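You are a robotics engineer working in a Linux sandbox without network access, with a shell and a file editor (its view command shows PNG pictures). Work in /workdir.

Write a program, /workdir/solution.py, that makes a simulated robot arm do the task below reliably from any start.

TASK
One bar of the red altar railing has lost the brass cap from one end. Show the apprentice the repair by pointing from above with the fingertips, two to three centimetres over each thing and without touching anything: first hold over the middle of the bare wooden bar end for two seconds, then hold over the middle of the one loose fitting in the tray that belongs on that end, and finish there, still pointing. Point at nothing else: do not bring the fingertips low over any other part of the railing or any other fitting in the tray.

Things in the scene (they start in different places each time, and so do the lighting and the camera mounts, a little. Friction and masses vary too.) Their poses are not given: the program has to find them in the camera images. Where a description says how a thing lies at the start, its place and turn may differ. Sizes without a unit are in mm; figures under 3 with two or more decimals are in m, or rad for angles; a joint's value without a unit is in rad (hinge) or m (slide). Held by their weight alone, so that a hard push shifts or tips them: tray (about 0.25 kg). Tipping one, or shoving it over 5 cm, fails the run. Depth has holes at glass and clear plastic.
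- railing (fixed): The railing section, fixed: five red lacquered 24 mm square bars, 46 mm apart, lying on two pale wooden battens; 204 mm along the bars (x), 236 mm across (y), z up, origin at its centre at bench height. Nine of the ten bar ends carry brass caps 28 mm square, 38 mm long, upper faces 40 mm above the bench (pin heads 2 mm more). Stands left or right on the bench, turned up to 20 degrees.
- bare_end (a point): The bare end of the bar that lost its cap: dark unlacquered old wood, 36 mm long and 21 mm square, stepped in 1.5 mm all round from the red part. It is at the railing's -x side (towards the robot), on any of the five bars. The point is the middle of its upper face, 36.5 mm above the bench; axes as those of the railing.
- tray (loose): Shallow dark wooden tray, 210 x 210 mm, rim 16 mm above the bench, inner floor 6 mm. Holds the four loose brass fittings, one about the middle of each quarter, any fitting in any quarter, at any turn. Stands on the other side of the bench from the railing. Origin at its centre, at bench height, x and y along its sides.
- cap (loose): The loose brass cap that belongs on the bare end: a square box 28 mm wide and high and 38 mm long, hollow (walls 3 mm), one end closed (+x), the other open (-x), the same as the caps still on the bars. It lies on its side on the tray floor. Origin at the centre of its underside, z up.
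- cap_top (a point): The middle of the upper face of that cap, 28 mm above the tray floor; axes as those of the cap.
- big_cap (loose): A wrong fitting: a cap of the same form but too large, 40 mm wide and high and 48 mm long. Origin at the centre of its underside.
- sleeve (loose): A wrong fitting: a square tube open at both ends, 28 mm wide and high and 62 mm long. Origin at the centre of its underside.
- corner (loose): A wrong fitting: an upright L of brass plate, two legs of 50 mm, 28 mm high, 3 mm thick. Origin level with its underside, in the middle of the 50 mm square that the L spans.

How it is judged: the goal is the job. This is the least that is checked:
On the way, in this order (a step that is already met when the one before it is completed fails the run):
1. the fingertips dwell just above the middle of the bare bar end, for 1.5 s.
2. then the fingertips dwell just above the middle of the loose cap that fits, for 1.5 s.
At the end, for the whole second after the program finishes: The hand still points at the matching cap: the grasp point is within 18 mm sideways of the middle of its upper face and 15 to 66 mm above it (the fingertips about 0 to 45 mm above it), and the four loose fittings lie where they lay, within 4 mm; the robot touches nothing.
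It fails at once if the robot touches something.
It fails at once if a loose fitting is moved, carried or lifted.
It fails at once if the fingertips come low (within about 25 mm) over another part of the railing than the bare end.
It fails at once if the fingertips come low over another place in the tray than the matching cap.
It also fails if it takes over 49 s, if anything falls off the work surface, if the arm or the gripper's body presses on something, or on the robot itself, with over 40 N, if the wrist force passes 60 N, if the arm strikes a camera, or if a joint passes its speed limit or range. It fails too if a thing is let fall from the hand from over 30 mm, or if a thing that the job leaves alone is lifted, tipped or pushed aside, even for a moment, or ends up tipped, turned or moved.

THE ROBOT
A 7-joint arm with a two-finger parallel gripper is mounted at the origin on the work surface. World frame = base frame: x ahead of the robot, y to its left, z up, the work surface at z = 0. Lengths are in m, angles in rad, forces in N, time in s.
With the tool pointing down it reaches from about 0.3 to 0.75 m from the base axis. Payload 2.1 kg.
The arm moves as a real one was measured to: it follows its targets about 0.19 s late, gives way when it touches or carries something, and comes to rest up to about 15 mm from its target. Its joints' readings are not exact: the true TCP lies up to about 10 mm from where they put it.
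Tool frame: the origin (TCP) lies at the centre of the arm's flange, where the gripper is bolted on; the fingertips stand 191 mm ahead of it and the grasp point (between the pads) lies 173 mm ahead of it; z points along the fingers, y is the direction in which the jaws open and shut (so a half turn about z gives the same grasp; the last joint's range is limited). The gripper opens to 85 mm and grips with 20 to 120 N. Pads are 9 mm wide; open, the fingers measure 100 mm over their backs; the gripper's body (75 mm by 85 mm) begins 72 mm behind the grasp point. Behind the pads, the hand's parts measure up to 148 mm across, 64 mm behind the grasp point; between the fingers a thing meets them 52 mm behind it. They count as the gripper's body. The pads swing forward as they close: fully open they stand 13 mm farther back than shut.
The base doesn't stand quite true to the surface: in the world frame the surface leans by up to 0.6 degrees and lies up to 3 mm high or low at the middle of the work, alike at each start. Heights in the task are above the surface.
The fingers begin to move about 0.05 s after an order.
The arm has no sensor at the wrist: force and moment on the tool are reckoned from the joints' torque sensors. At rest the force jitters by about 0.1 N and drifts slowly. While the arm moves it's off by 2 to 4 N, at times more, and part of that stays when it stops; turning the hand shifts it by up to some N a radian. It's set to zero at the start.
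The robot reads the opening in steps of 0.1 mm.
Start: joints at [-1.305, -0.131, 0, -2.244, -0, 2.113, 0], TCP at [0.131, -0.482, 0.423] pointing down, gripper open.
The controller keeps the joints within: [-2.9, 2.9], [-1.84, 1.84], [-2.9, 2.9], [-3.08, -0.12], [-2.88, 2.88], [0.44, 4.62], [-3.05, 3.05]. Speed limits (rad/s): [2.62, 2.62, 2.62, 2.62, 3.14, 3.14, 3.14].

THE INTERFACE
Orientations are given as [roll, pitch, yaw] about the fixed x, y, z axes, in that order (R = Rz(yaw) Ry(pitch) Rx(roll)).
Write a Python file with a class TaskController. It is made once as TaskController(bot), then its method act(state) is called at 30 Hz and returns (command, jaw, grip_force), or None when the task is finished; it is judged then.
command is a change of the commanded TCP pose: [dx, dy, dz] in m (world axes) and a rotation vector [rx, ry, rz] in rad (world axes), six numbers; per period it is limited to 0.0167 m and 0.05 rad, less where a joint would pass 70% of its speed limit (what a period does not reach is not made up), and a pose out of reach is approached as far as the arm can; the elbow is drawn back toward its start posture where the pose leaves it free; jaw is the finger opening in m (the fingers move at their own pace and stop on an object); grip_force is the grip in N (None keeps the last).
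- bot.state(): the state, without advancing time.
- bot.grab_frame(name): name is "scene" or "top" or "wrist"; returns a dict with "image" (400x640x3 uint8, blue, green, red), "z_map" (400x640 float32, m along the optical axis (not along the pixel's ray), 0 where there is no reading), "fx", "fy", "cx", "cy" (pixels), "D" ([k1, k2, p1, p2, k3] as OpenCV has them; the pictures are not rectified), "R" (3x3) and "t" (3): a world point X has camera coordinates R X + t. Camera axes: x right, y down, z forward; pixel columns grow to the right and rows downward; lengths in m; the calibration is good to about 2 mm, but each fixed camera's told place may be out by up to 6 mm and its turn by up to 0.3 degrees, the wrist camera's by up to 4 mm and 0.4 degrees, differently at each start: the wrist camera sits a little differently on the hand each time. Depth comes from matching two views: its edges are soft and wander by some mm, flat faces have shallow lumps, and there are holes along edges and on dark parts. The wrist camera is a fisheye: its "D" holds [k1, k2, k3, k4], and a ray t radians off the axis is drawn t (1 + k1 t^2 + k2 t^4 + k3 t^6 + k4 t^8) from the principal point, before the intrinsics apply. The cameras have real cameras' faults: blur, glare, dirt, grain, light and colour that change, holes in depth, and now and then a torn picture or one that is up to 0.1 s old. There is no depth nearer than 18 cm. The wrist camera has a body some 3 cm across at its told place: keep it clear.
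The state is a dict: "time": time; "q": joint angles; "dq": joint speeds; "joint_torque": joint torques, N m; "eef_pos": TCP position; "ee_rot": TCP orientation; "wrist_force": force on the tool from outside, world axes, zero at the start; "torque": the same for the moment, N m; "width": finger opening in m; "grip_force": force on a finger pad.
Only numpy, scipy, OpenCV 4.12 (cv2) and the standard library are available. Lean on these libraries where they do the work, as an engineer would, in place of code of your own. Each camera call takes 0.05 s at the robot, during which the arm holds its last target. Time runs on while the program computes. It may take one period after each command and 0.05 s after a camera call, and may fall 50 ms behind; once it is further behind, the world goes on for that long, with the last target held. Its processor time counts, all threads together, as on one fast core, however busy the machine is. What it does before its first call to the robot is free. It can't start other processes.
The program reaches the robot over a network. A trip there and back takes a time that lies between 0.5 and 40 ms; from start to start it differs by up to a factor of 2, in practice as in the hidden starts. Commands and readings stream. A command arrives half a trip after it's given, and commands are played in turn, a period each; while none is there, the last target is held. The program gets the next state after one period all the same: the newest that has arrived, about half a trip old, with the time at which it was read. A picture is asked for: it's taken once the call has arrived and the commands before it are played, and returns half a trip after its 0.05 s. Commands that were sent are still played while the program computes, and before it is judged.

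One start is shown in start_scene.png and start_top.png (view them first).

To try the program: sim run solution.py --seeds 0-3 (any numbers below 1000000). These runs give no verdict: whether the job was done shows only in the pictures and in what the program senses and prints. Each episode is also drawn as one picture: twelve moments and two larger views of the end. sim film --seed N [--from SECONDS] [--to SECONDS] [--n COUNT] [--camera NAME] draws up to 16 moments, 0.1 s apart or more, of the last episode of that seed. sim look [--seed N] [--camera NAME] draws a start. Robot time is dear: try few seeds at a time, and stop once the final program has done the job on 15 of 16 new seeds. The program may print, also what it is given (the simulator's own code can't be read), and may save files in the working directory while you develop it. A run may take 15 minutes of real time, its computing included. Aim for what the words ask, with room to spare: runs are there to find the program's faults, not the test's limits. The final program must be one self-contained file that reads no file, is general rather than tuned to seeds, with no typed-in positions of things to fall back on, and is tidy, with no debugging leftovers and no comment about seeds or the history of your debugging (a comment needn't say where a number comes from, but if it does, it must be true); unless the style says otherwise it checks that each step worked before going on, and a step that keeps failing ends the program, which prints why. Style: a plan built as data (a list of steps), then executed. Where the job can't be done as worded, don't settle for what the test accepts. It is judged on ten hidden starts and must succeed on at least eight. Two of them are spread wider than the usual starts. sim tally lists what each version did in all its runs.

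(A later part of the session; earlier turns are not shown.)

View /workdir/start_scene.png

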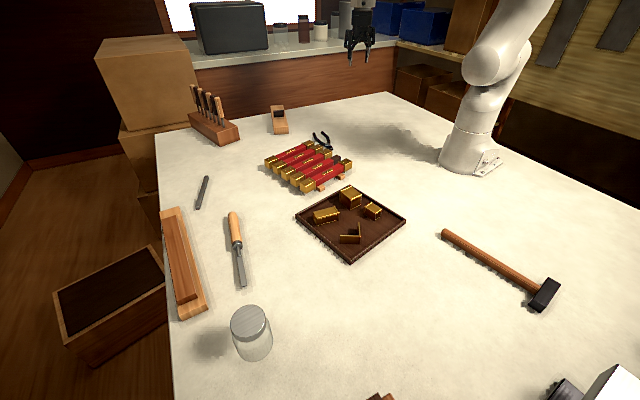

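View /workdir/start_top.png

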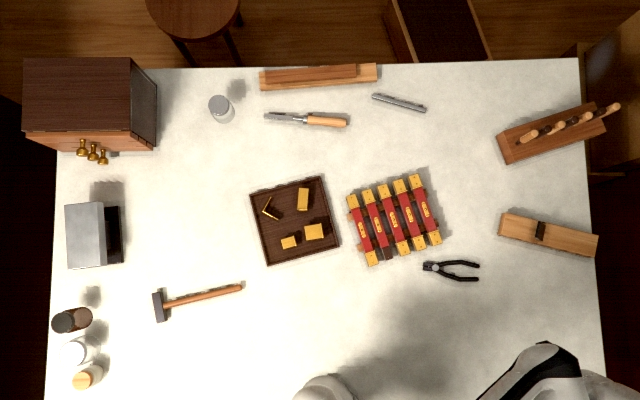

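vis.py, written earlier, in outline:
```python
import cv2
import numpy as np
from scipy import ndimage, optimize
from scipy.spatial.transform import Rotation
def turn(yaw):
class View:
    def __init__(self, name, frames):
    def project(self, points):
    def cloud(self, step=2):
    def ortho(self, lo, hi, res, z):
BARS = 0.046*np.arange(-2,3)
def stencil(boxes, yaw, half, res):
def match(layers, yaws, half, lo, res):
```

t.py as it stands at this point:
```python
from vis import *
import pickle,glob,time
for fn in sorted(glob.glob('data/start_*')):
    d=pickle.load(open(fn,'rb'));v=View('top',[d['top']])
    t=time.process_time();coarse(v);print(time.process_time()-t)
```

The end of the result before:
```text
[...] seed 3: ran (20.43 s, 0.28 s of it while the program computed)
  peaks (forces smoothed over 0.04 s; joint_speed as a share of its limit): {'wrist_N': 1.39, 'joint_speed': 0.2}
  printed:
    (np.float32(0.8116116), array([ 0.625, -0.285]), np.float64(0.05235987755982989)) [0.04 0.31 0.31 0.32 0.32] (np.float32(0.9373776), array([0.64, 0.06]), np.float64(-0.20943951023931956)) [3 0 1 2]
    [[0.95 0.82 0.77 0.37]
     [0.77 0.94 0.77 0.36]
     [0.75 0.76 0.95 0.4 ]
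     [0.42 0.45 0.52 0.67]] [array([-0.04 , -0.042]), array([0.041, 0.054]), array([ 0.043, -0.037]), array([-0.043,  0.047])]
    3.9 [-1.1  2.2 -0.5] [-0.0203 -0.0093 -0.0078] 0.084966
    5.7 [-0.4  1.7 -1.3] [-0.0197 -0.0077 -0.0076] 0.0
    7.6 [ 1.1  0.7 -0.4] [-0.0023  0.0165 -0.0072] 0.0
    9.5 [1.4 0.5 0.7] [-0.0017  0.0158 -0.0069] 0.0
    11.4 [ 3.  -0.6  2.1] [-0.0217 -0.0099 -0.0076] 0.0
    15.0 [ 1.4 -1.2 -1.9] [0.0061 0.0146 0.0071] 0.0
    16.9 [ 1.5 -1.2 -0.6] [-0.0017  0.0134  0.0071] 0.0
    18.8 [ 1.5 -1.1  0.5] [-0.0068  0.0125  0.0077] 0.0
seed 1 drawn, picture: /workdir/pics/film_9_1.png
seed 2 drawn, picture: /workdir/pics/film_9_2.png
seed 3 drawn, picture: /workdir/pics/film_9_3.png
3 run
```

```bash
cd /workdir; cat > t.py <<'E'
from vis import *
import pickle,glob,time
rows=[];zr=[]
for fn in sorted(glob.glob('data/fly_*')):
    top,log,tr,_=pickle.load(open(fn,'rb'))
    rows.append(np.vstack([log[i][1][0]['image'] for i in(0,1,3,7)]))
    zz=[]
    for i in (0,1,3,7):
        f=log[i][1][0];v=View('wrist',[f]);P=v.cloud(1);z=np.zeros((400,640));z[v.depth>0]=P[:,2]
        z=cv2.applyColorMap(np.clip((z+.015)/.07*255,0,255).astype('u1'),cv2.COLORMAP_TURBO);z[f['z_map']==0]=0;zz.append(z)
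    zr.append(np.vstack(zz))
cv2.imwrite('v.png',np.hstack(rows));cv2.imwrite('v2.png',np.hstack(zr))
E
python3 t.py
```

View /workdir/v.png

View /workdir/v2.png

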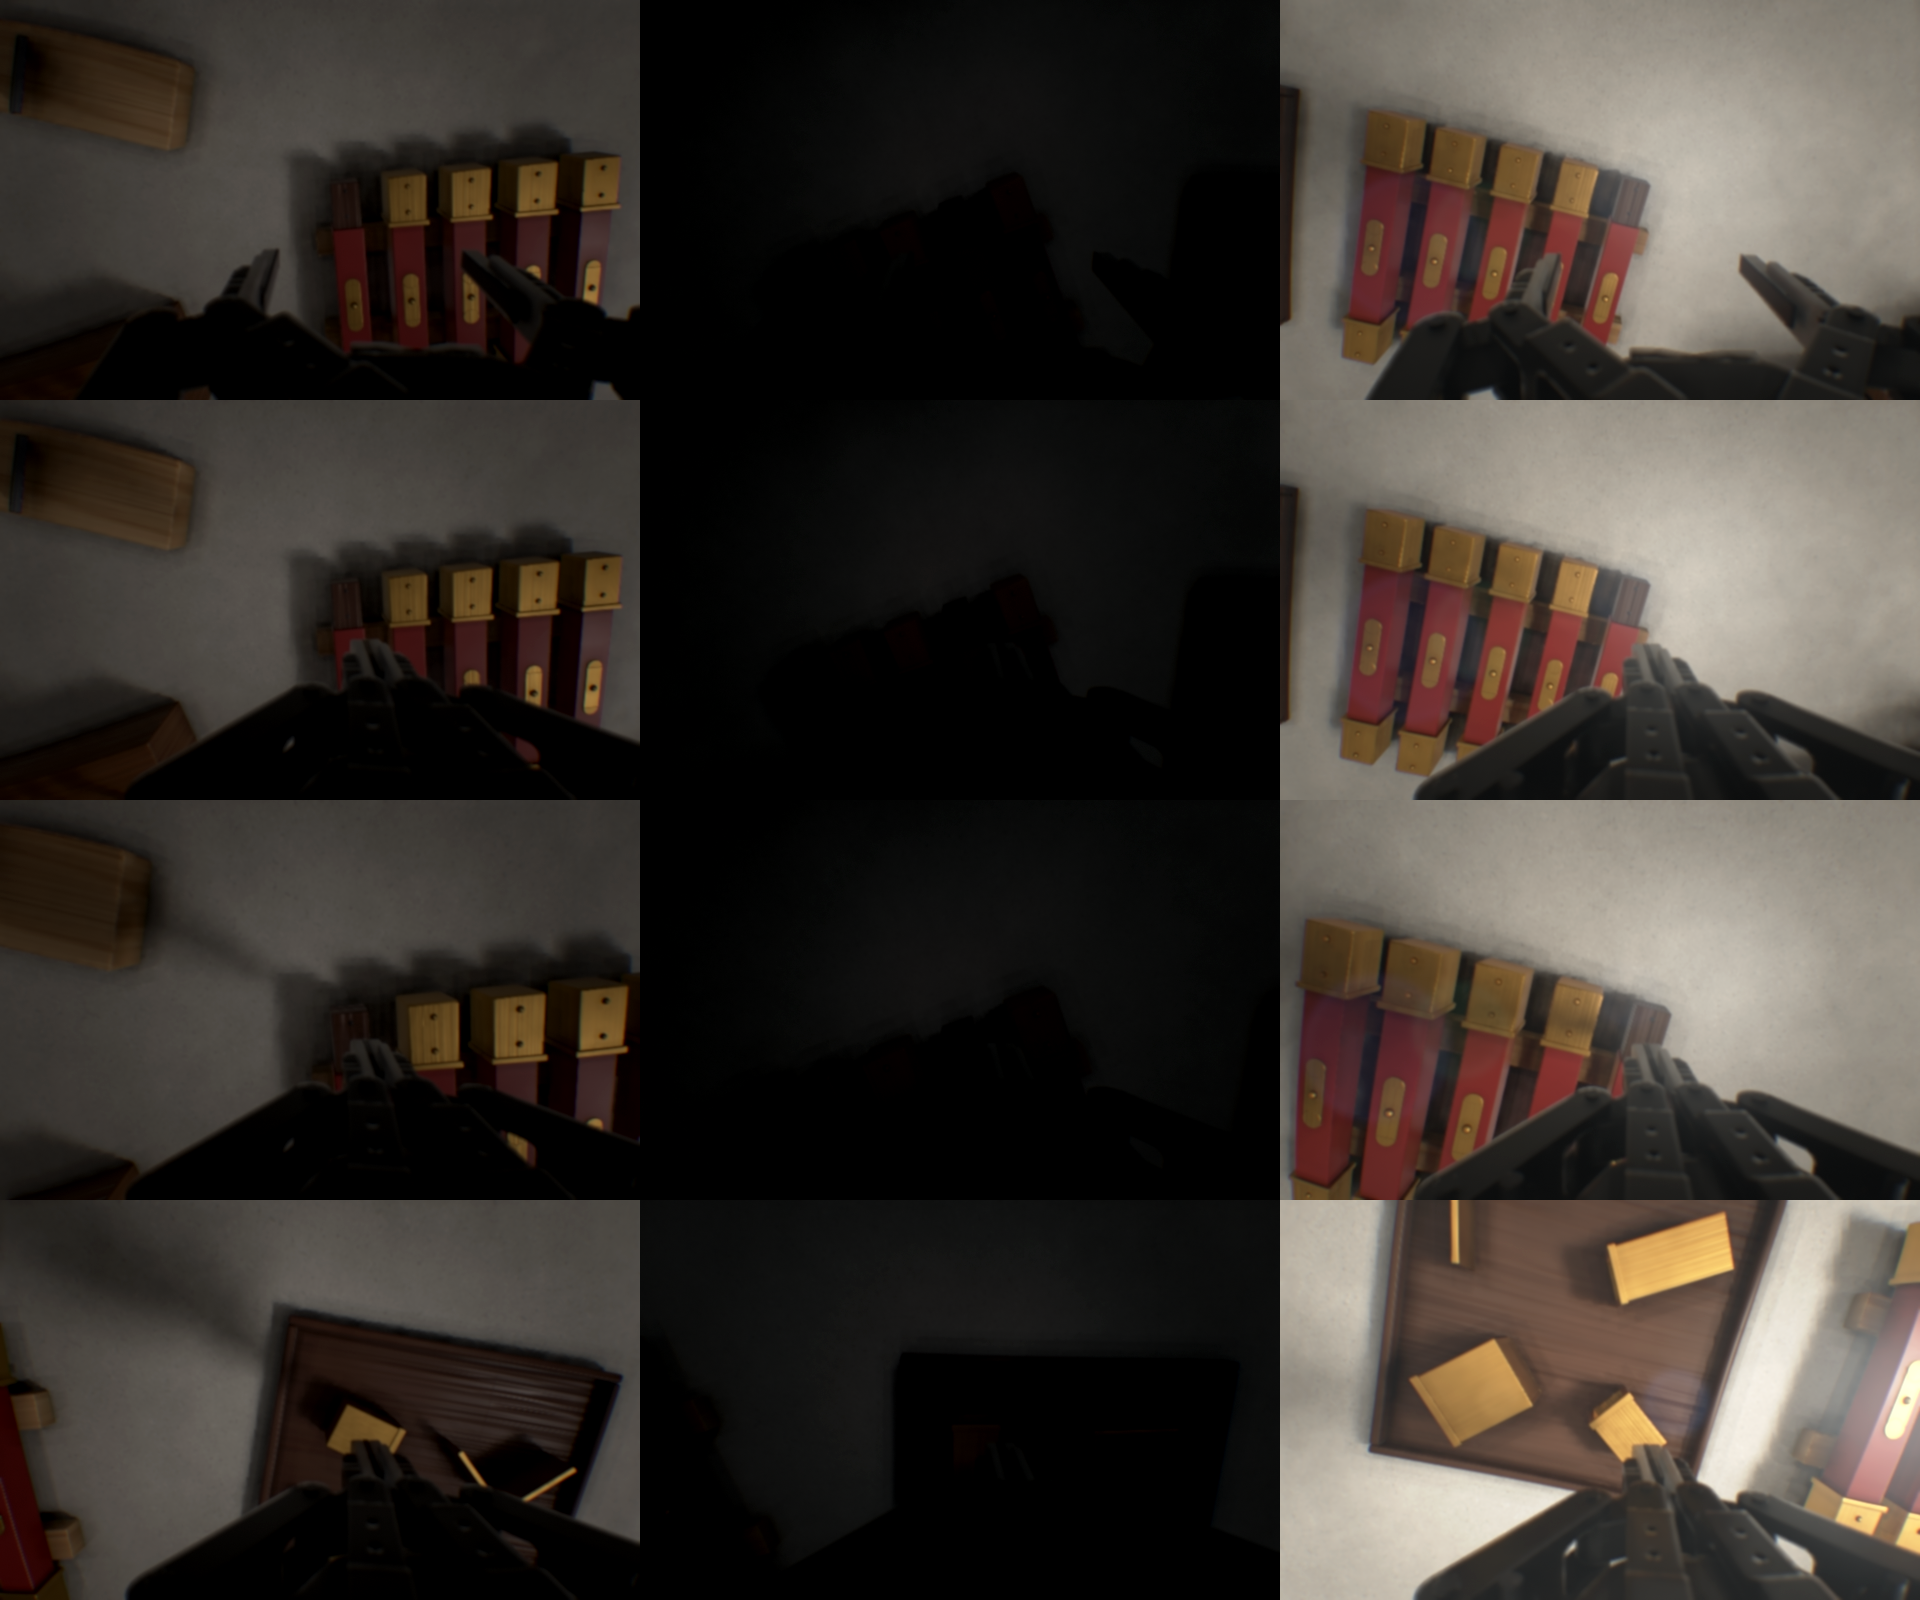

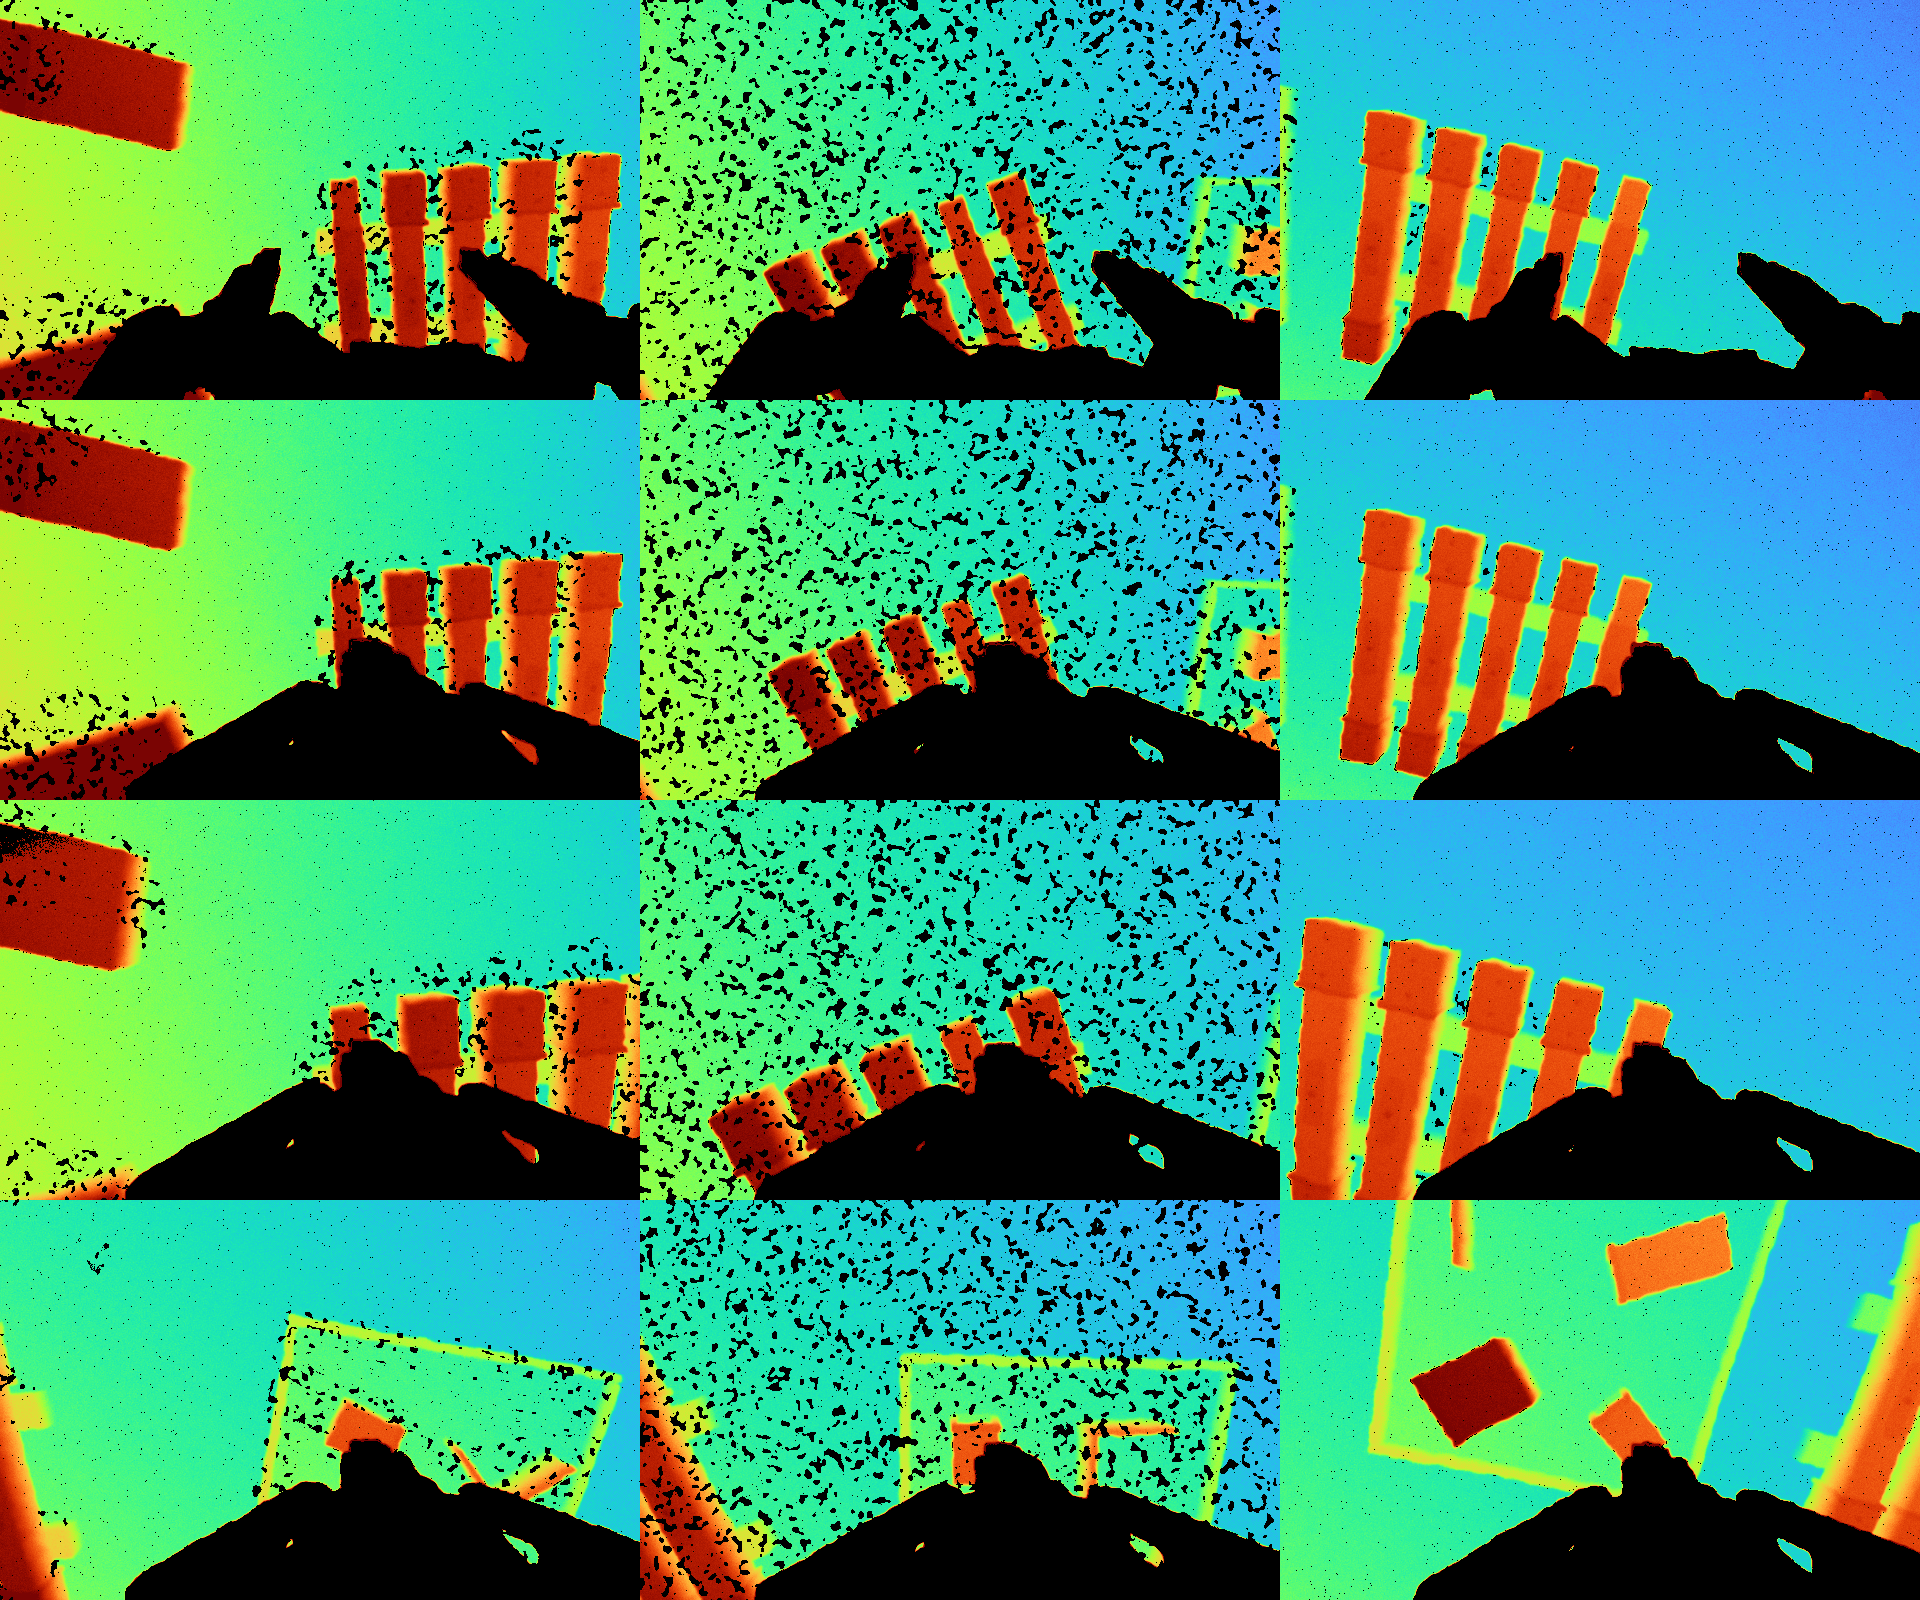

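```bash
cd /workdir; cat > t.py <<'E'
from vis import *
import pickle,glob,time
np.set_printoptions(precision=1,suppress=True,linewidth=200)
def plane(P,c):
    A=np.c_[P[:,:2]-c,np.ones(len(P))];k=P[:,2]<np.percentile(P[:,2],60)
    for t in(.008,.005,.003,.002,.002,.002):
        w=np.linalg.lstsq(A[k],P[k,2],rcond=None)[0];r=P[:,2]-A@w;k=abs(r)<t
    return w,r[k].std(),k.mean()
rows=[]
for fn in sorted(glob.glob('data/fly_*')):
    top,log,tr,(e,r,c)=pickle.load(open(fn,'rb'))
    P=View('top',top).cloud();P=P[(abs(P[:,0]-.55)<.3)&(abs(P[:,1])<.5)];print('top',plane(P,e)[0]*1e3)
    for i,(st,fr,sc) in enumerate(log):
        v=View('wrist',fr);w,s,k=plane(v.cloud(3),e if i<5 else c[1]);print(i,w*1e3,round(s*1e3,2),round(k,2),st['eef_pos']*1e3)
    for i in(1,3):
      print((log[i][1][0]['z_map'][234:256,368]*1e3))
    row=[]
    for i,x in((0,235),(0,440),(1,335)):
        v=View('wrist',log[i][1]);z=cv2.applyColorMap(np.clip((v.depth-.18)/.16*255,0,255).astype('u1'),cv2.COLORMAP_TURBO);z[v.depth==0]=0
        im=np.clip(v.image/v.image.mean()*100,0,255).astype('u1')
        row.append(np.vstack([z[230:280,x:x+70],im[230:280,x:x+70]]))
    rows.append(np.hstack(row))
cv2.imwrite('v.png',cv2.resize(np.vstack(rows),None,fx=5,fy=5,interpolation=cv2.INTER_NEAREST))
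for fn in sorted(glob.glob('data/start_*')):
    d=pickle.load(open(fn,'rb'));P=View('wrist',[d['wrist']]).cloud();P=P[abs(P[:,2])<.03];print(plane(P,[.13,-.48])[0]*1e3)
E
python3 t.py
```

View /workdir/v.png

```text
top [  2.1 -12.7   6.6]
0 [ 10.4 -36.8  12.7] 0.46 0.69 [ 546.9 -378.9  330.5]
1 [ 10.2 -36.5  12.7] 0.46 0.7 [ 547.5 -379.4  329.7]
2 [ 10.8 -35.3  12.6] 0.43 0.72 [ 549.1 -380.5  290.6]
3 [ 11.2 -34.6  12.6] 0.42 0.75 [ 549.3 -380.6  261.7]
4 [ 10.  -36.3  12.7] 0.46 0.68 [ 550.9 -381.8  333.1]
5 [ 23.2 -28.5   8.1] 0.45 0.71 [594.1  26.3 329.1]
6 [ 22.9 -26.8   8. ] 0.43 0.7 [594.2  26.3 290.4]
7 [ 22.8 -25.6   8. ] 0.41 0.71 [594.2  26.4 261.5]
[299.1   0.    0.    0.    0.    0.  195.2   0.    0.    0.    0.    0.    0.    0.    0.    0.    0.    0.    0.    0.    0.    0. ]
[208.8 208.2 207.  204.6 203.  197.1 186.6   0.    0.    0.    0.    0.    0.    0.    0.    0.    0.    0.    0.    0.    0.    0. ]
top [ 1.8 -4.6 -0.4]
0 [ 14.7 -32.4   9. ] 0.5 0.81 [ 505.3 -204.6  332.3]
1 [ 14.6 -31.8   9.1] 0.49 0.83 [ 505.6 -205.   331.8]
2 [ 15.4 -30.2   8.9] 0.47 0.85 [ 509.3 -206.4  290.5]
3 [ 16.  -28.9   8.8] 0.46 0.87 [ 509.3 -206.4  261.7]
4 [ 14.7 -31.5   9.2] 0.49 0.81 [ 511.7 -207.5  332.1]
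5 [ 23.1 -26.    6.8] 0.5 0.66 [544.2  39.3 330.1]
6 [ 23.  -24.    6.6] 0.47 0.68 [546.9  39.4 290.6]
7 [ 22.7 -22.7   6.5] 0.46 0.69 [547.   39.4 261.6]
[277.5 278.2   0.    0.    0.    0.  303.9   0.    0.    0.  185.4   0.    0.    0.    0.    0.    0.    0.    0.    0.    0.    0. ]
[245.2 245.  246.3 246.7 246.9 246.7 245.7 242.3 222.  192.3   0.    0.    0.    0.    0.    0.    0.    0.    0.    0.    0.    0. ]
top [ 4.  -9.9  1.3]
0 [ 26.3 -14.1   3.3] 0.46 0.77 [544.7 273.7 328.5]
1 [ 26.  -13.8   3.4] 0.45 0.76 [546.3 274.5 326.7]
2 [ 25.3 -12.6   3.3] 0.43 0.74 [546.3 274.4 290.4]
3 [ 24.8 -11.8   3.3] 0.42 0.71 [546.3 274.4 261.4]
4 [ 25.5 -13.9   3.5] 0.46 0.76 [548.2 275.4 332.5]
5 [ 17.3 -23.2   6.8] 0.45 0.51 [587.2 -78.2 332.3]
6 [ 17.2 -22.    6.8] 0.44 0.46 [591.7 -78.8 290.2]
7 [-19.5 -28.9   8.3] 1.03 0.36 [591.7 -78.9 261.5]
[310.8 310.7 313.3 314.4 315.2 317.2 314.5 294.3   0.  228.8 201.7 185.7   0.    0.    0.    0.    0.    0.    0.    0.    0.    0. ]
[212.9 213.3 213.2 212.2 214.7 212.4 212.  205.8 197.3 190.  184.1   0.    0.    0.    0.    0.    0.    0.    0.    0.    0.    0. ]
[-15.3 -33.4   8.5]
[-12.9 -33.3  11.4]
[ -7.7 -29.7   8.9]
[-11.4 -32.9  10.8]
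[-11.  -33.    7.3]
[-10.1 -30.3   7.4]
```

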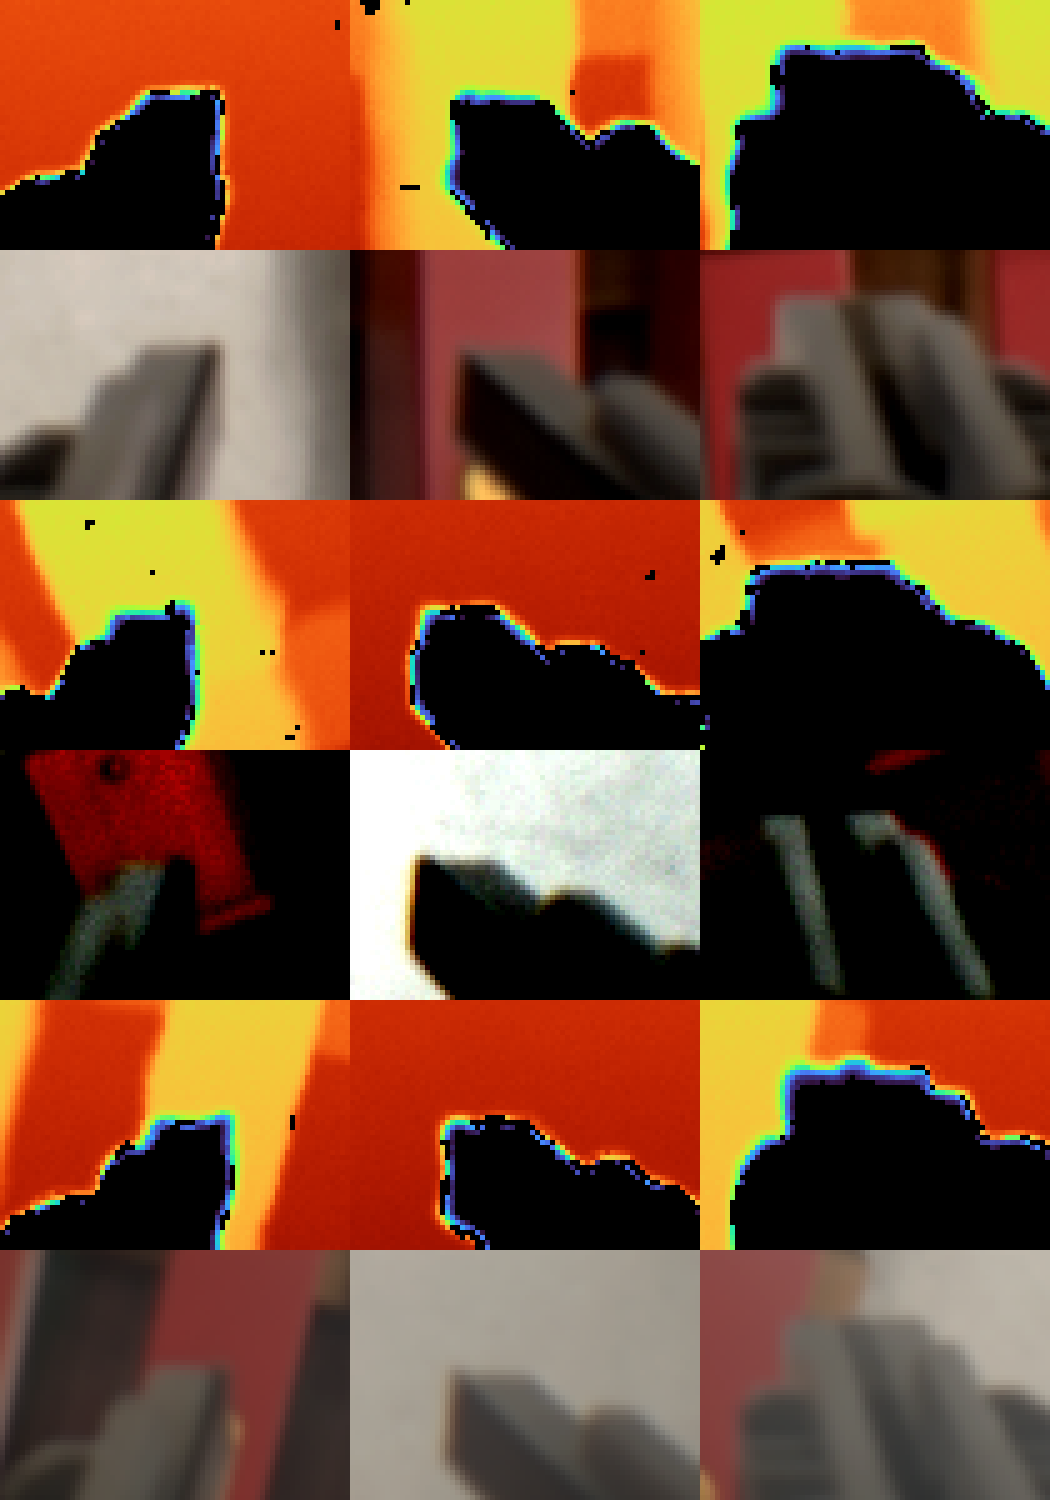

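```bash
cd /workdir; cat > solution.py <<'E'
"""Point at the railing's bare bar end, then at the loose cap that fits it.

The top camera tells which bar and which fitting are meant. The wrist camera's
depth then measures each of them from the hand, so that the errors of the joint
readings and of the fixed camera's mount drop out. Units are m, rad and s.
"""
from collections import namedtuple

import cv2
import numpy as np
from scipy import ndimage, optimize
from scipy.spatial.transform import Rotation

# Robot
RATE = 30
SPEED, TURN_SPEED = 0.18, 0.6       # means over a move
TIP_SHUT, TIP_OPEN = 0.191, 0.178   # fingertips ahead of the TCP
PAD_WIDTH = 0.009
JAW_OPEN, JAW_POINTING = 0.085, 0.002
GRIP_FORCE = 20.0
HAND_DOWN = Rotation.from_euler("xyz", [np.pi, 0, 0])
WORK_CENTRE, WORK_HALF = np.array([0.55, 0.0]), np.array([0.40, 0.60])

# Heights of the fingertips over the thing pointed at, and how well they are held
TRAVEL, NEAR, POINT = 0.105, 0.060, 0.025
HEIGHT_TOLERANCE, SIDE_TOLERANCE = 0.0025, 0.0035
HOLD_TIME = 2.0
ATTEMPTS = 3

# Things: outlines from above, as boxes (x, y, length, width), and heights over the bench
Shape = namedtuple("Shape", "boxes height")
BAR_YS = 0.046 * np.arange(-2, 3)
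BARE_X, BARE_HEIGHT, RAILING_HEIGHT = -0.082, 0.0365, 0.040
RAILING_SIZE = np.array([0.204, 0.236])
RED_PARTS = [(0, y, 0.128, 0.024) for y in BAR_YS]
NEAR_CAPS = [(-0.083, y, 0.038, 0.028) for y in BAR_YS]
FAR_CAPS = [(0.083, y, 0.038, 0.028) for y in BAR_YS]
TRAY = Shape([(0, 0, 0.210, 0.210)], 0.016)
QUARTERS = 0.048 * np.array([(1, 1), (1, -1), (-1, 1), (-1, -1)])
CAP = Shape([(0, 0, 0.038, 0.028)], 0.034)
BIG_CAP = Shape([(0, 0, 0.048, 0.040)], 0.046)
SLEEVE = Shape([(0, 0, 0.062, 0.028)], 0.034)
CORNER = Shape([(0, -0.0235, 0.050, 0.003), (-0.0235, 0, 0.003, 0.050)], 0.034)
FITTINGS = [CAP, BIG_CAP, SLEEVE, CORNER]

# Each step is a method of TaskController and its arguments.
PLAN = [
    ("survey",),
    ("calibrate_wrist_camera",),
    ("shut_fingers",),
    ("travel_to", "bare end"),
    ("close_in_on", "bare end"),
    ("point_at", "bare end"),
    ("rise_from", "bare end"),
    ("travel_to", "cap"),
    ("close_in_on", "cap"),
    ("point_at", "cap"),
]


class StepFailed(Exception):
    """A step's own check did not pass."""


def require(condition, reason):
    if not condition:
        raise StepFailed(reason)


# ---------------------------------------------------------------- cameras

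class View:
    """Several frames of one camera at rest, merged against grain, holes and tears."""

    def __init__(self, frames, fisheye=False, mount_shift=np.zeros(3)):
        last = frames[-1]
        self.fisheye = fisheye
        self.K = np.array([[last["fx"], 0, last["cx"]], [0, last["fy"], last["cy"]], [0, 0, 1]])
        self.D = np.asarray(last["D"], float)
        self.R = np.asarray(last["R"], float)
        self.t = np.asarray(last["t"], float) + mount_shift
        self.images = [frame["image"] for frame in frames]
        depths = np.ma.masked_equal([frame["z_map"] for frame in frames], 0)
        self.depth = np.ma.median(depths, axis=0).filled(np.nan)

    def project(self, points):
        """Pixels (u, v) of world points."""
        local = points.reshape(-1, 1, 3) @ self.R.T + self.t
        lens = cv2.fisheye if self.fisheye else cv2
        pixels, _ = lens.projectPoints(local, np.zeros(3), np.zeros(3), self.K, self.D)
        return pixels.reshape(*points.shape[:-1], 2)

    def cloud(self):
        """The world point of each pixel, NaN where there is no depth."""
        pixels = np.dstack(np.indices(self.depth.shape, float)[::-1]).reshape(-1, 1, 2)
        lens = cv2.fisheye if self.fisheye else cv2
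        rays = lens.undistortPoints(pixels, self.K, self.D).reshape(*self.depth.shape, 2)
        return (np.dstack([rays * self.depth[..., None], self.depth]) - self.t) @ self.R


def fit_bench(points, tolerance):
    """Coefficients of z = a x + b y + c for the lowest large plane, by RANSAC."""
    points = points[np.abs(points[:, 2]) < 0.04]
    require(len(points) > 300, "too little of the bench is in view")
    design, z = np.c_[points[:, :2], np.ones(len(points))], points[:, 2]
    triples = np.random.default_rng(0).integers(len(points), size=(400, 3))
    planes = (np.linalg.pinv(design[triples]) @ z[triples, None])[..., 0]
    above = z - planes @ design.T
    plane = planes[np.argmax((np.abs(above) < tolerance).sum(1) - 3 * (above < -tolerance).sum(1))]
    for _ in range(3):
        on_plane = np.abs(z - design @ plane) < tolerance
        plane = np.linalg.lstsq(design[on_plane], z[on_plane], rcond=None)[0]
    return plane


class Grid:
    """Square cells about a centre; rows run along x and columns along y."""

    def __init__(self, centre, half_size, cell):
        nx, ny = np.round(np.broadcast_to(half_size, 2) / cell).astype(int)
        self.cell = cell
        self.xy = centre + cell * np.dstack(np.mgrid[-nx:nx + 1, -ny:ny + 1])


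class BenchMap:
    """A view redrawn from straight above the bench; its x, y are the world's at the anchor."""

    def __init__(self, view, anchor, depth_noise):
        self.view, self.anchor = view, anchor
        cloud = view.cloud()
        plane = fit_bench(cloud[::8, ::8].reshape(-1, 3), depth_noise)
        self.origin = np.r_[anchor, plane @ np.r_[anchor, 1]]
        self.axes = Rotation.align_vectors([np.r_[-plane[:2], 1]], [[0, 0, 1]])[0].as_matrix()
        self.up = self.axes[:, 2]
        self.heights = np.float32((cloud - self.origin) @ self.up)

    def to_world(self, xy, level):
        return self.origin + (xy - self.anchor) @ self.axes[:, :2].T + level * self.up

    def sample(self, picture, grid, level):
        """What the picture shows where the camera's rays cross the grid, held at a level."""
        pixels = np.float32(self.view.project(self.to_world(grid.xy, level)))
        return cv2.remap(picture, pixels, None, cv2.INTER_LINEAR, borderValue=(np.nan,) * 4)


# ---------------------------------------------------------------- shape matching

Match = namedtuple("Match", "score xy yaw")


def turn(yaw):
    return np.array([[np.cos(yaw), -np.sin(yaw)], [np.sin(yaw), np.cos(yaw)]])


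def stencil(boxes, yaw, half_size, cell):
    """A picture of turned boxes: 1 inside, 0 outside, with edges one cell soft."""
    x, y = np.float32(Grid(0, half_size, cell).xy @ turn(yaw)).transpose(2, 0, 1)
    inside = [np.minimum(length / 2 - np.abs(x - bx), width / 2 - np.abs(y - by))
              for bx, by, length, width in np.float32(boxes)]
    return np.clip(np.max(inside, axis=0) / cell + 0.5, 0, 1)


def best_match(grid, yaws, scores_at):
    """The best place and turn, given a function from turn to map of scores."""
    scores = np.array([scores_at(yaw) for yaw in yaws])
    index, row, column = np.unravel_index(scores.argmax(), scores.shape)
    border = (len(grid.xy) - scores.shape[1]) // 2
    return Match(scores.max(), grid.xy[row + border, column + border], yaws[index])


def correlate(grid, layers, half_size, degrees):
    """Match (map, boxes) layers together by their mean normalised correlation."""
    def scores_at(yaw):
        return np.mean([cv2.matchTemplate(np.float32(layer), stencil(boxes, yaw, half_size, grid.cell),
                                          cv2.TM_CCOEFF_NORMED) for layer, boxes in layers], axis=0)
    return best_match(grid, np.radians(degrees), scores_at)


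def overlap(grid, raised, seen, boxes, half_size, yaws):
    """Match boxes to the raised cells by intersection over union of what is seen."""
    def scores_at(yaw):
        shape = stencil(boxes, yaw, half_size, grid.cell)
        both = cv2.matchTemplate(raised, shape, cv2.TM_CCORR)
        either = (cv2.matchTemplate(seen, shape, cv2.TM_CCORR)
                  + cv2.matchTemplate(raised, 1 - shape, cv2.TM_CCORR))
        return both / np.maximum(either, 0.2 * shape.sum())
    return best_match(grid, yaws, scores_at)


# ---------------------------------------------------------------- wrist camera

class Target:
    """The middle of an upper face, with the outline of what stands round it."""

    def __init__(self, point, yaw, shape, extent):
        self.point, self.yaw, self.shape, self.extent = point, yaw, shape, extent
        self.up = np.array([0.0, 0.0, 1.0])

    def above(self, height):
        return self.point + height * self.up

    def offset_of(self, tip):
        """How far the fingertips are to the side of the point, and how far over it."""
        height = (tip - self.point) @ self.up
        return np.linalg.norm(tip - self.above(height)), height

    def measure(self, view, wide):
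        """Correct the point from wrist depth; a wide search takes in the whole outline."""
        if wide:
            reach, window, cell, degrees = 0.044, self.extent, 0.002, np.arange(-10, 11, 2)
        else:
            reach, window, cell, degrees = 0.010, min(self.extent, 0.07), 0.0005, np.arange(-3, 4)
        bench = BenchMap(view, self.point[:2], depth_noise=0.0015)
        level = self.shape.height
        grid = Grid(self.point[:2], reach + window, cell)
        heights = bench.sample(bench.heights, grid, level)
        match = overlap(grid, np.float32(heights > level - 0.005), np.float32(np.isfinite(heights)),
                        self.shape.boxes, window, self.yaw + np.radians(degrees))
        require(match.score > 0.7, f"the outline under the hand matches by only {match.score:.2f}")

        face = bench.sample(bench.heights, Grid(match.xy, 0.010, 0.001), level)
        face = face[face > level - 0.005]
        require(face.size > 20, "there is no depth on the upper face")
        height = np.median(face)
        require(abs(height - level) < 0.0025,
                f"the upper face is {1e3 * height:.1f} mm high, not {1e3 * level:.1f} mm")
        self.point, self.yaw, self.up = bench.to_world(match.xy, height), match.yaw, bench.up


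def pad_outline(opening):
    """Tool-frame points on those edges of the open pads that stand out against the bench."""
    x, y = PAD_WIDTH / 2, opening / 2
    corners = np.array([(-x, y + 0.005, TIP_OPEN), (-x, y, TIP_OPEN),
                        (x, y, TIP_OPEN), (x, y, TIP_OPEN - 0.025)])
    edges = np.vstack([np.linspace(a, b, round(2000 * np.linalg.norm(b - a)))[2:-2]
                       for a, b in zip(corners, corners[1:])])
    return np.vstack([edges, edges * (1, -1, 1)])


def find_mount_shift(view, outline):
    """The shift, in camera axes, that lays the pads' outline on their silhouette in depth.

    The hand is too near to give depth: it shows as the largest hole, with a soft edge
    that is truly halfway between the pads and the bench.
    """
    halfway = (np.mean(outline @ view.R[2] + view.t[2]) + np.nanmedian(view.depth)) / 2
    holes = np.isnan(view.depth)
    depth = np.where(ndimage.binary_erosion(holes, iterations=3), 0, view.depth)
    nearest = ndimage.distance_transform_edt(np.isnan(depth), return_indices=True)[1]
    labels, count = ndimage.label(depth[tuple(nearest)] < halfway)
    require(count > 0, "the hand is not in the wrist camera's view")
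    hand = labels == 1 + np.bincount(labels.ravel())[1:].argmax()
    distance = np.where(hand, 0.5 - ndimage.distance_transform_edt(hand),
                        ndimage.distance_transform_edt(~hand) - 0.5)

    def pixels_off(shift):
        pixels = view.project(outline + shift @ view.R)
        return ndimage.map_coordinates(distance, pixels.T[::-1], order=1, mode="nearest")

    fit = optimize.least_squares(pixels_off, np.zeros(3), x_scale=0.001, loss="soft_l1")
    require(np.median(np.abs(fit.fun)) < 1.5 and np.linalg.norm(fit.x) < 0.009,
            "the fingers' outline does not fit the wrist camera's picture")
    return fit.x


# ---------------------------------------------------------------- top camera

class Survey:
    """Finds the bare end and the matching cap in the top camera's view."""

    def __init__(self, view):
        self.bench = BenchMap(view, WORK_CENTRE, depth_noise=0.005)
        image = np.median(view.images, axis=0)
        white = np.median(image[np.abs(self.bench.heights) < 0.005], axis=0)
        blue, green, red = np.moveaxis(image / np.maximum(white, 1), 2, 0)
        self.cues = np.float32(np.dstack([green - blue, red - green, np.maximum(0.7 - blue, 0),
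                                          self.bench.heights]))

    def maps(self, grid, level):
        """Maps of brass colour, redness, darkness and height."""
        return np.moveaxis(np.nan_to_num(self.bench.sample(self.cues, grid, level)), 2, 0)

    def railing(self):
        grid = Grid(WORK_CENTRE, WORK_HALF, 0.004)
        brass, red, _, height = self.maps(grid, RAILING_HEIGHT)
        caps = NEAR_CAPS + FAR_CAPS
        raised = np.abs(height - RAILING_HEIGHT) < 0.015
        match = correlate(grid, [(brass, caps), (red, RED_PARTS), (raised, caps + RED_PARTS)],
                          0.15, np.arange(-39, 40, 3))
        require(match.score > 0.5, "the railing was not found")
        return match

    def bare_end(self, railing):
        ends = [railing.xy + turn(railing.yaw) @ (BARE_X, y) for y in BAR_YS]
        brass = [self.maps(Grid(end, 0.008, 0.002), RAILING_HEIGHT)[0].mean() for end in ends]
        bare, runner_up = np.argsort(brass)[:2]
        require(brass[bare] < 0.7 * brass[runner_up], "no bar end is clearly bare")
        boxes = np.array(NEAR_CAPS + FAR_CAPS + RED_PARTS) - (BARE_X, BAR_YS[bare], 0, 0)
        boxes[bare] = (0, 0, 0.036, 0.021)
        return Target(self.bench.to_world(ends[bare], BARE_HEIGHT), railing.yaw,
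                      Shape(boxes, BARE_HEIGHT), extent=0.13)

    def tray(self, railing):
        grid = Grid(WORK_CENTRE, WORK_HALF, 0.005)
        _, _, dark, height = self.maps(grid, TRAY.height)
        off_railing = (np.abs((grid.xy - railing.xy) @ turn(railing.yaw)) > RAILING_SIZE / 2).any(2)
        dark_and_low = dark * off_railing * (np.abs(height) < 0.06)
        match = correlate(grid, [(dark_and_low, TRAY.boxes)], 0.15, np.arange(-45, 45, 3))
        require(match.score > 0.6, "the tray was not found")
        return match

    def fitting(self, shape, quarter):
        grid = Grid(quarter, 0.064, 0.002)
        brass, _, _, height = self.maps(grid, shape.height)
        return correlate(grid, [(brass, shape.boxes), (height, shape.boxes)], 0.04,
                         np.arange(0, 360 if shape is CORNER else 180, 6))

    def cap(self, tray):
        """Deal the four fittings to the four quarters so that together they match best."""
        quarters = tray.xy + QUARTERS @ turn(tray.yaw).T
        matches = [[self.fitting(shape, quarter) for quarter in quarters] for shape in FITTINGS]
        scores = [[match.score for match in row] for row in matches]
        _, places = optimize.linear_sum_assignment(scores, maximize=True)
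        index = FITTINGS.index(CAP)
        match = matches[index][places[index]]
        require(match.score > 0.55, "no fitting in the tray looks like the cap")
        return Target(self.bench.to_world(match.xy, CAP.height), match.yaw, CAP, extent=0.032)


# ---------------------------------------------------------------- the robot

class TaskController:
    """Executes PLAN. Steps and motions are generators that yield one command per period."""

    def __init__(self, bot):
        cv2.setNumThreads(1)
        self.bot = bot
        self.state = bot.state()
        self.jaw = JAW_OPEN
        self.commanded_turn, self.commanded_tip = self.hand_turn(), self.tip()
        self.mount_shift = np.zeros(3)
        self.targets = {}
        self.commands = self.execute(PLAN)

    def act(self, state):
        self.state = state
        command = next(self.commands, None)
        return None if command is None else (command, self.jaw, GRIP_FORCE)

    def execute(self, plan):
        for step, *arguments in plan:
            label = " ".join([step.replace("_", " "), *arguments])
            for attempt in range(1, ATTEMPTS + 1):
                try:
                    yield from getattr(self, step)(*arguments)
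                    break
                except StepFailed as reason:
                    print(f"{label}: attempt {attempt} failed: {reason}")
            else:
                print(f"Stopped: the step '{label}' keeps failing.")
                return
        print("Done.")

    # Sensing

    def hand_turn(self):
        return Rotation.from_euler("xyz", self.state["ee_rot"])

    def tool_to_world(self, points):
        return self.state["eef_pos"] + self.hand_turn().apply(points)

    def tip(self):
        return self.tool_to_world([0, 0, TIP_SHUT])

    def frames(self, camera, count):
        return [self.bot.grab_frame(camera) for _ in range(count)]

    def wrist_view(self):
        return View(self.frames("wrist", 3), fisheye=True, mount_shift=self.mount_shift)

    # Motions

    def wait(self, seconds):
        for _ in range(round(seconds * RATE)):
            yield np.zeros(6)

    def glide(self, tip):
        """Bring the commanded fingertips smoothly along a line, hand down, and come to rest."""
        shift = tip - self.commanded_tip
        twist = (HAND_DOWN * self.commanded_turn.inv()).as_rotvec()
        distance = np.linalg.norm(shift)
        seconds = max(distance / SPEED, np.linalg.norm(twist) / TURN_SPEED, min(1, 0.2 + 20 * distance))
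        s = np.linspace(0, 1, round(seconds * RATE) + 1)
        for share in np.diff(s ** 3 * (10 - 15 * s + 6 * s ** 2)):
            yield share * np.r_[shift, twist]
        self.commanded_tip, self.commanded_turn = tip, HAND_DOWN
        yield from self.wait(0.4)
        for _ in range(RATE):
            if np.abs(self.state["dq"]).max() < 0.01:
                break
            yield np.zeros(6)

    def place_tip(self, goal, tolerance):
        """Move the fingertips to the goal, then nudge away what the arm falls short by."""
        yield from self.glide(self.commanded_tip + goal - self.tip())
        for _ in range(4):
            error = goal - self.tip()
            require(np.linalg.norm(error) < 0.025, "the arm does not follow its commands")
            if np.linalg.norm(error) < tolerance:
                break
            yield from self.glide(self.commanded_tip + 0.8 * error)

    # Steps

    def survey(self):
        yield from self.wait(0.1)
        survey = Survey(View(self.frames("top", 5)))
        railing = survey.railing()
        self.targets = {"bare end": survey.bare_end(railing), "cap": survey.cap(survey.tray(railing))}

    def calibrate_wrist_camera(self):
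        yield from self.wait(0.1)
        outline = self.tool_to_world(pad_outline(self.state["width"]))
        self.mount_shift = find_mount_shift(View(self.frames("wrist", 7), fisheye=True), outline)

    def shut_fingers(self):
        self.jaw = JAW_POINTING
        yield from self.wait(1.0)
        require(abs(self.state["width"] - JAW_POINTING) < 0.003, "the fingers did not shut")

    def travel_to(self, name):
        target = self.targets[name]
        # Stopping a little beyond the thing keeps the fingers from hiding it.
        yield from self.place_tip(target.above(TRAVEL) + (0.01, 0, 0), tolerance=0.015)
        target.measure(self.wrist_view(), wide=True)

    def close_in_on(self, name):
        target = self.targets[name]
        yield from self.place_tip(target.above(NEAR), tolerance=0.003)
        target.measure(self.wrist_view(), wide=False)

    def point_at(self, name):
        target = self.targets[name]
        yield from self.place_tip(target.above(POINT), tolerance=0.0012)
        target.measure(self.wrist_view(), wide=False)
        for command in self.wait(HOLD_TIME):
            side, height = target.offset_of(self.tip())
            where = f"{1e3 * height:.1f} mm over the {name}, {1e3 * side:.1f} mm from its middle"
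            require(side < SIDE_TOLERANCE and abs(height - POINT) < HEIGHT_TOLERANCE,
                    f"the fingertips are {where}")
            yield command
        print(f"Held {where}.")

    def rise_from(self, name):
        target = self.targets[name]
        yield from self.place_tip(target.above(TRAVEL), tolerance=0.015)
        require(target.offset_of(self.tip())[1] > TRAVEL - 0.02, "the hand did not rise")
E
cat > t.py <<'E'
import solution as S,pickle,glob,time,numpy as np,cv2
from solution import *
cv2.setNumThreads(1)
np.set_printoptions(precision=1,suppress=True,linewidth=200)
bm=S.best_match;last=[]
def b(*a):
    m=bm(*a);last.append(m);return m
S.best_match=b
def shift(st,fr):
    return find_mount_shift(View(fr,True),st['eef_pos']+Rotation.from_euler('xyz',st['ee_rot']).apply(pad_outline(st['width'])))
rows=[]
for fn in sorted(glob.glob('data/start_*')):
    d=pickle.load(open(fn,'rb'));t=time.time();s=Survey(View([d['top']]));r=s.railing();tr=s.tray(r);c=s.cap(tr)
    sh=shift(d['st'],[d['wrist']]);st=d['st']
    print(r.score,tr.score,tr.xy*1e3,c.point*1e3,time.time()-t,sh*1e3)
    v=View([d['wrist']],True,sh);uv=v.project(st['eef_pos']+Rotation.from_euler('xyz',st['ee_rot']).apply(pad_outline(st['width'])))
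    im=d['wrist']['image'][230:320,240:540];im=np.clip(im/im.mean()*130,0,255).astype('u1');im=cv2.resize(im,None,fx=3,fy=3,interpolation=cv2.INTER_CUBIC)
    for u,v in uv[::3]: cv2.circle(im,(int((u-240+.5)*3),int((v-230+.5)*3)),1,(0,0,255),-1)
    rows.append(im)
cv2.imwrite('v.png',np.hstack([np.vstack(rows[:3]),np.vstack(rows[3:6])]))
for fn in sorted(glob.glob('data/fly_*')):
    top,log,tr,_=pickle.load(open(fn,'rb'))
    s=Survey(View(top));r=s.railing();T=[s.bare_end(r),s.cap(s.tray(r))];print(T[0].point*1e3,T[1].point*1e3)
    sh=shift(*log[0][:2]);print('shift',sh*1e3)
    for i in (1,2,3,5,6,7):
        t=time.time();g=T[i>4]
        try:g.measure(View(log[i][1],True,sh),i in(1,5))
        except StepFailed as e:print(e)
        print(i,g.point*1e3,round(np.degrees(g.yaw)),last[-1].score,round(time.time()-t,2),np.abs(log[i][0]['dq']).max())
E
python3 t.py
```

View /workdir/v.png

```text
Traceback (most recent call last):
  File "/workdir/t.py", line 13, in <module>
    d=pickle.load(open(fn,'rb'));t=time.time();s=Survey(View([d['top']]));r=s.railing();tr=s.tray(r);c=s.cap(tr)
                                                                                                       ~~~~~^^^^
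  File "/workdir/solution.py", line 326, in cap
    require(match.score > 0.55, "no fitting in the tray looks like the cap")
    ~~~~~~~^^^^^^^^^^^^^^^^^^^^^^^^^^^^^^^^^^^^^^^^^^^^^^^^^^^^^^^^^^^^^^^^^
  File "/workdir/solution.py", line 67, in require
    raise StepFailed(reason)
solution.StepFailed: no fitting in the tray looks like the cap
```

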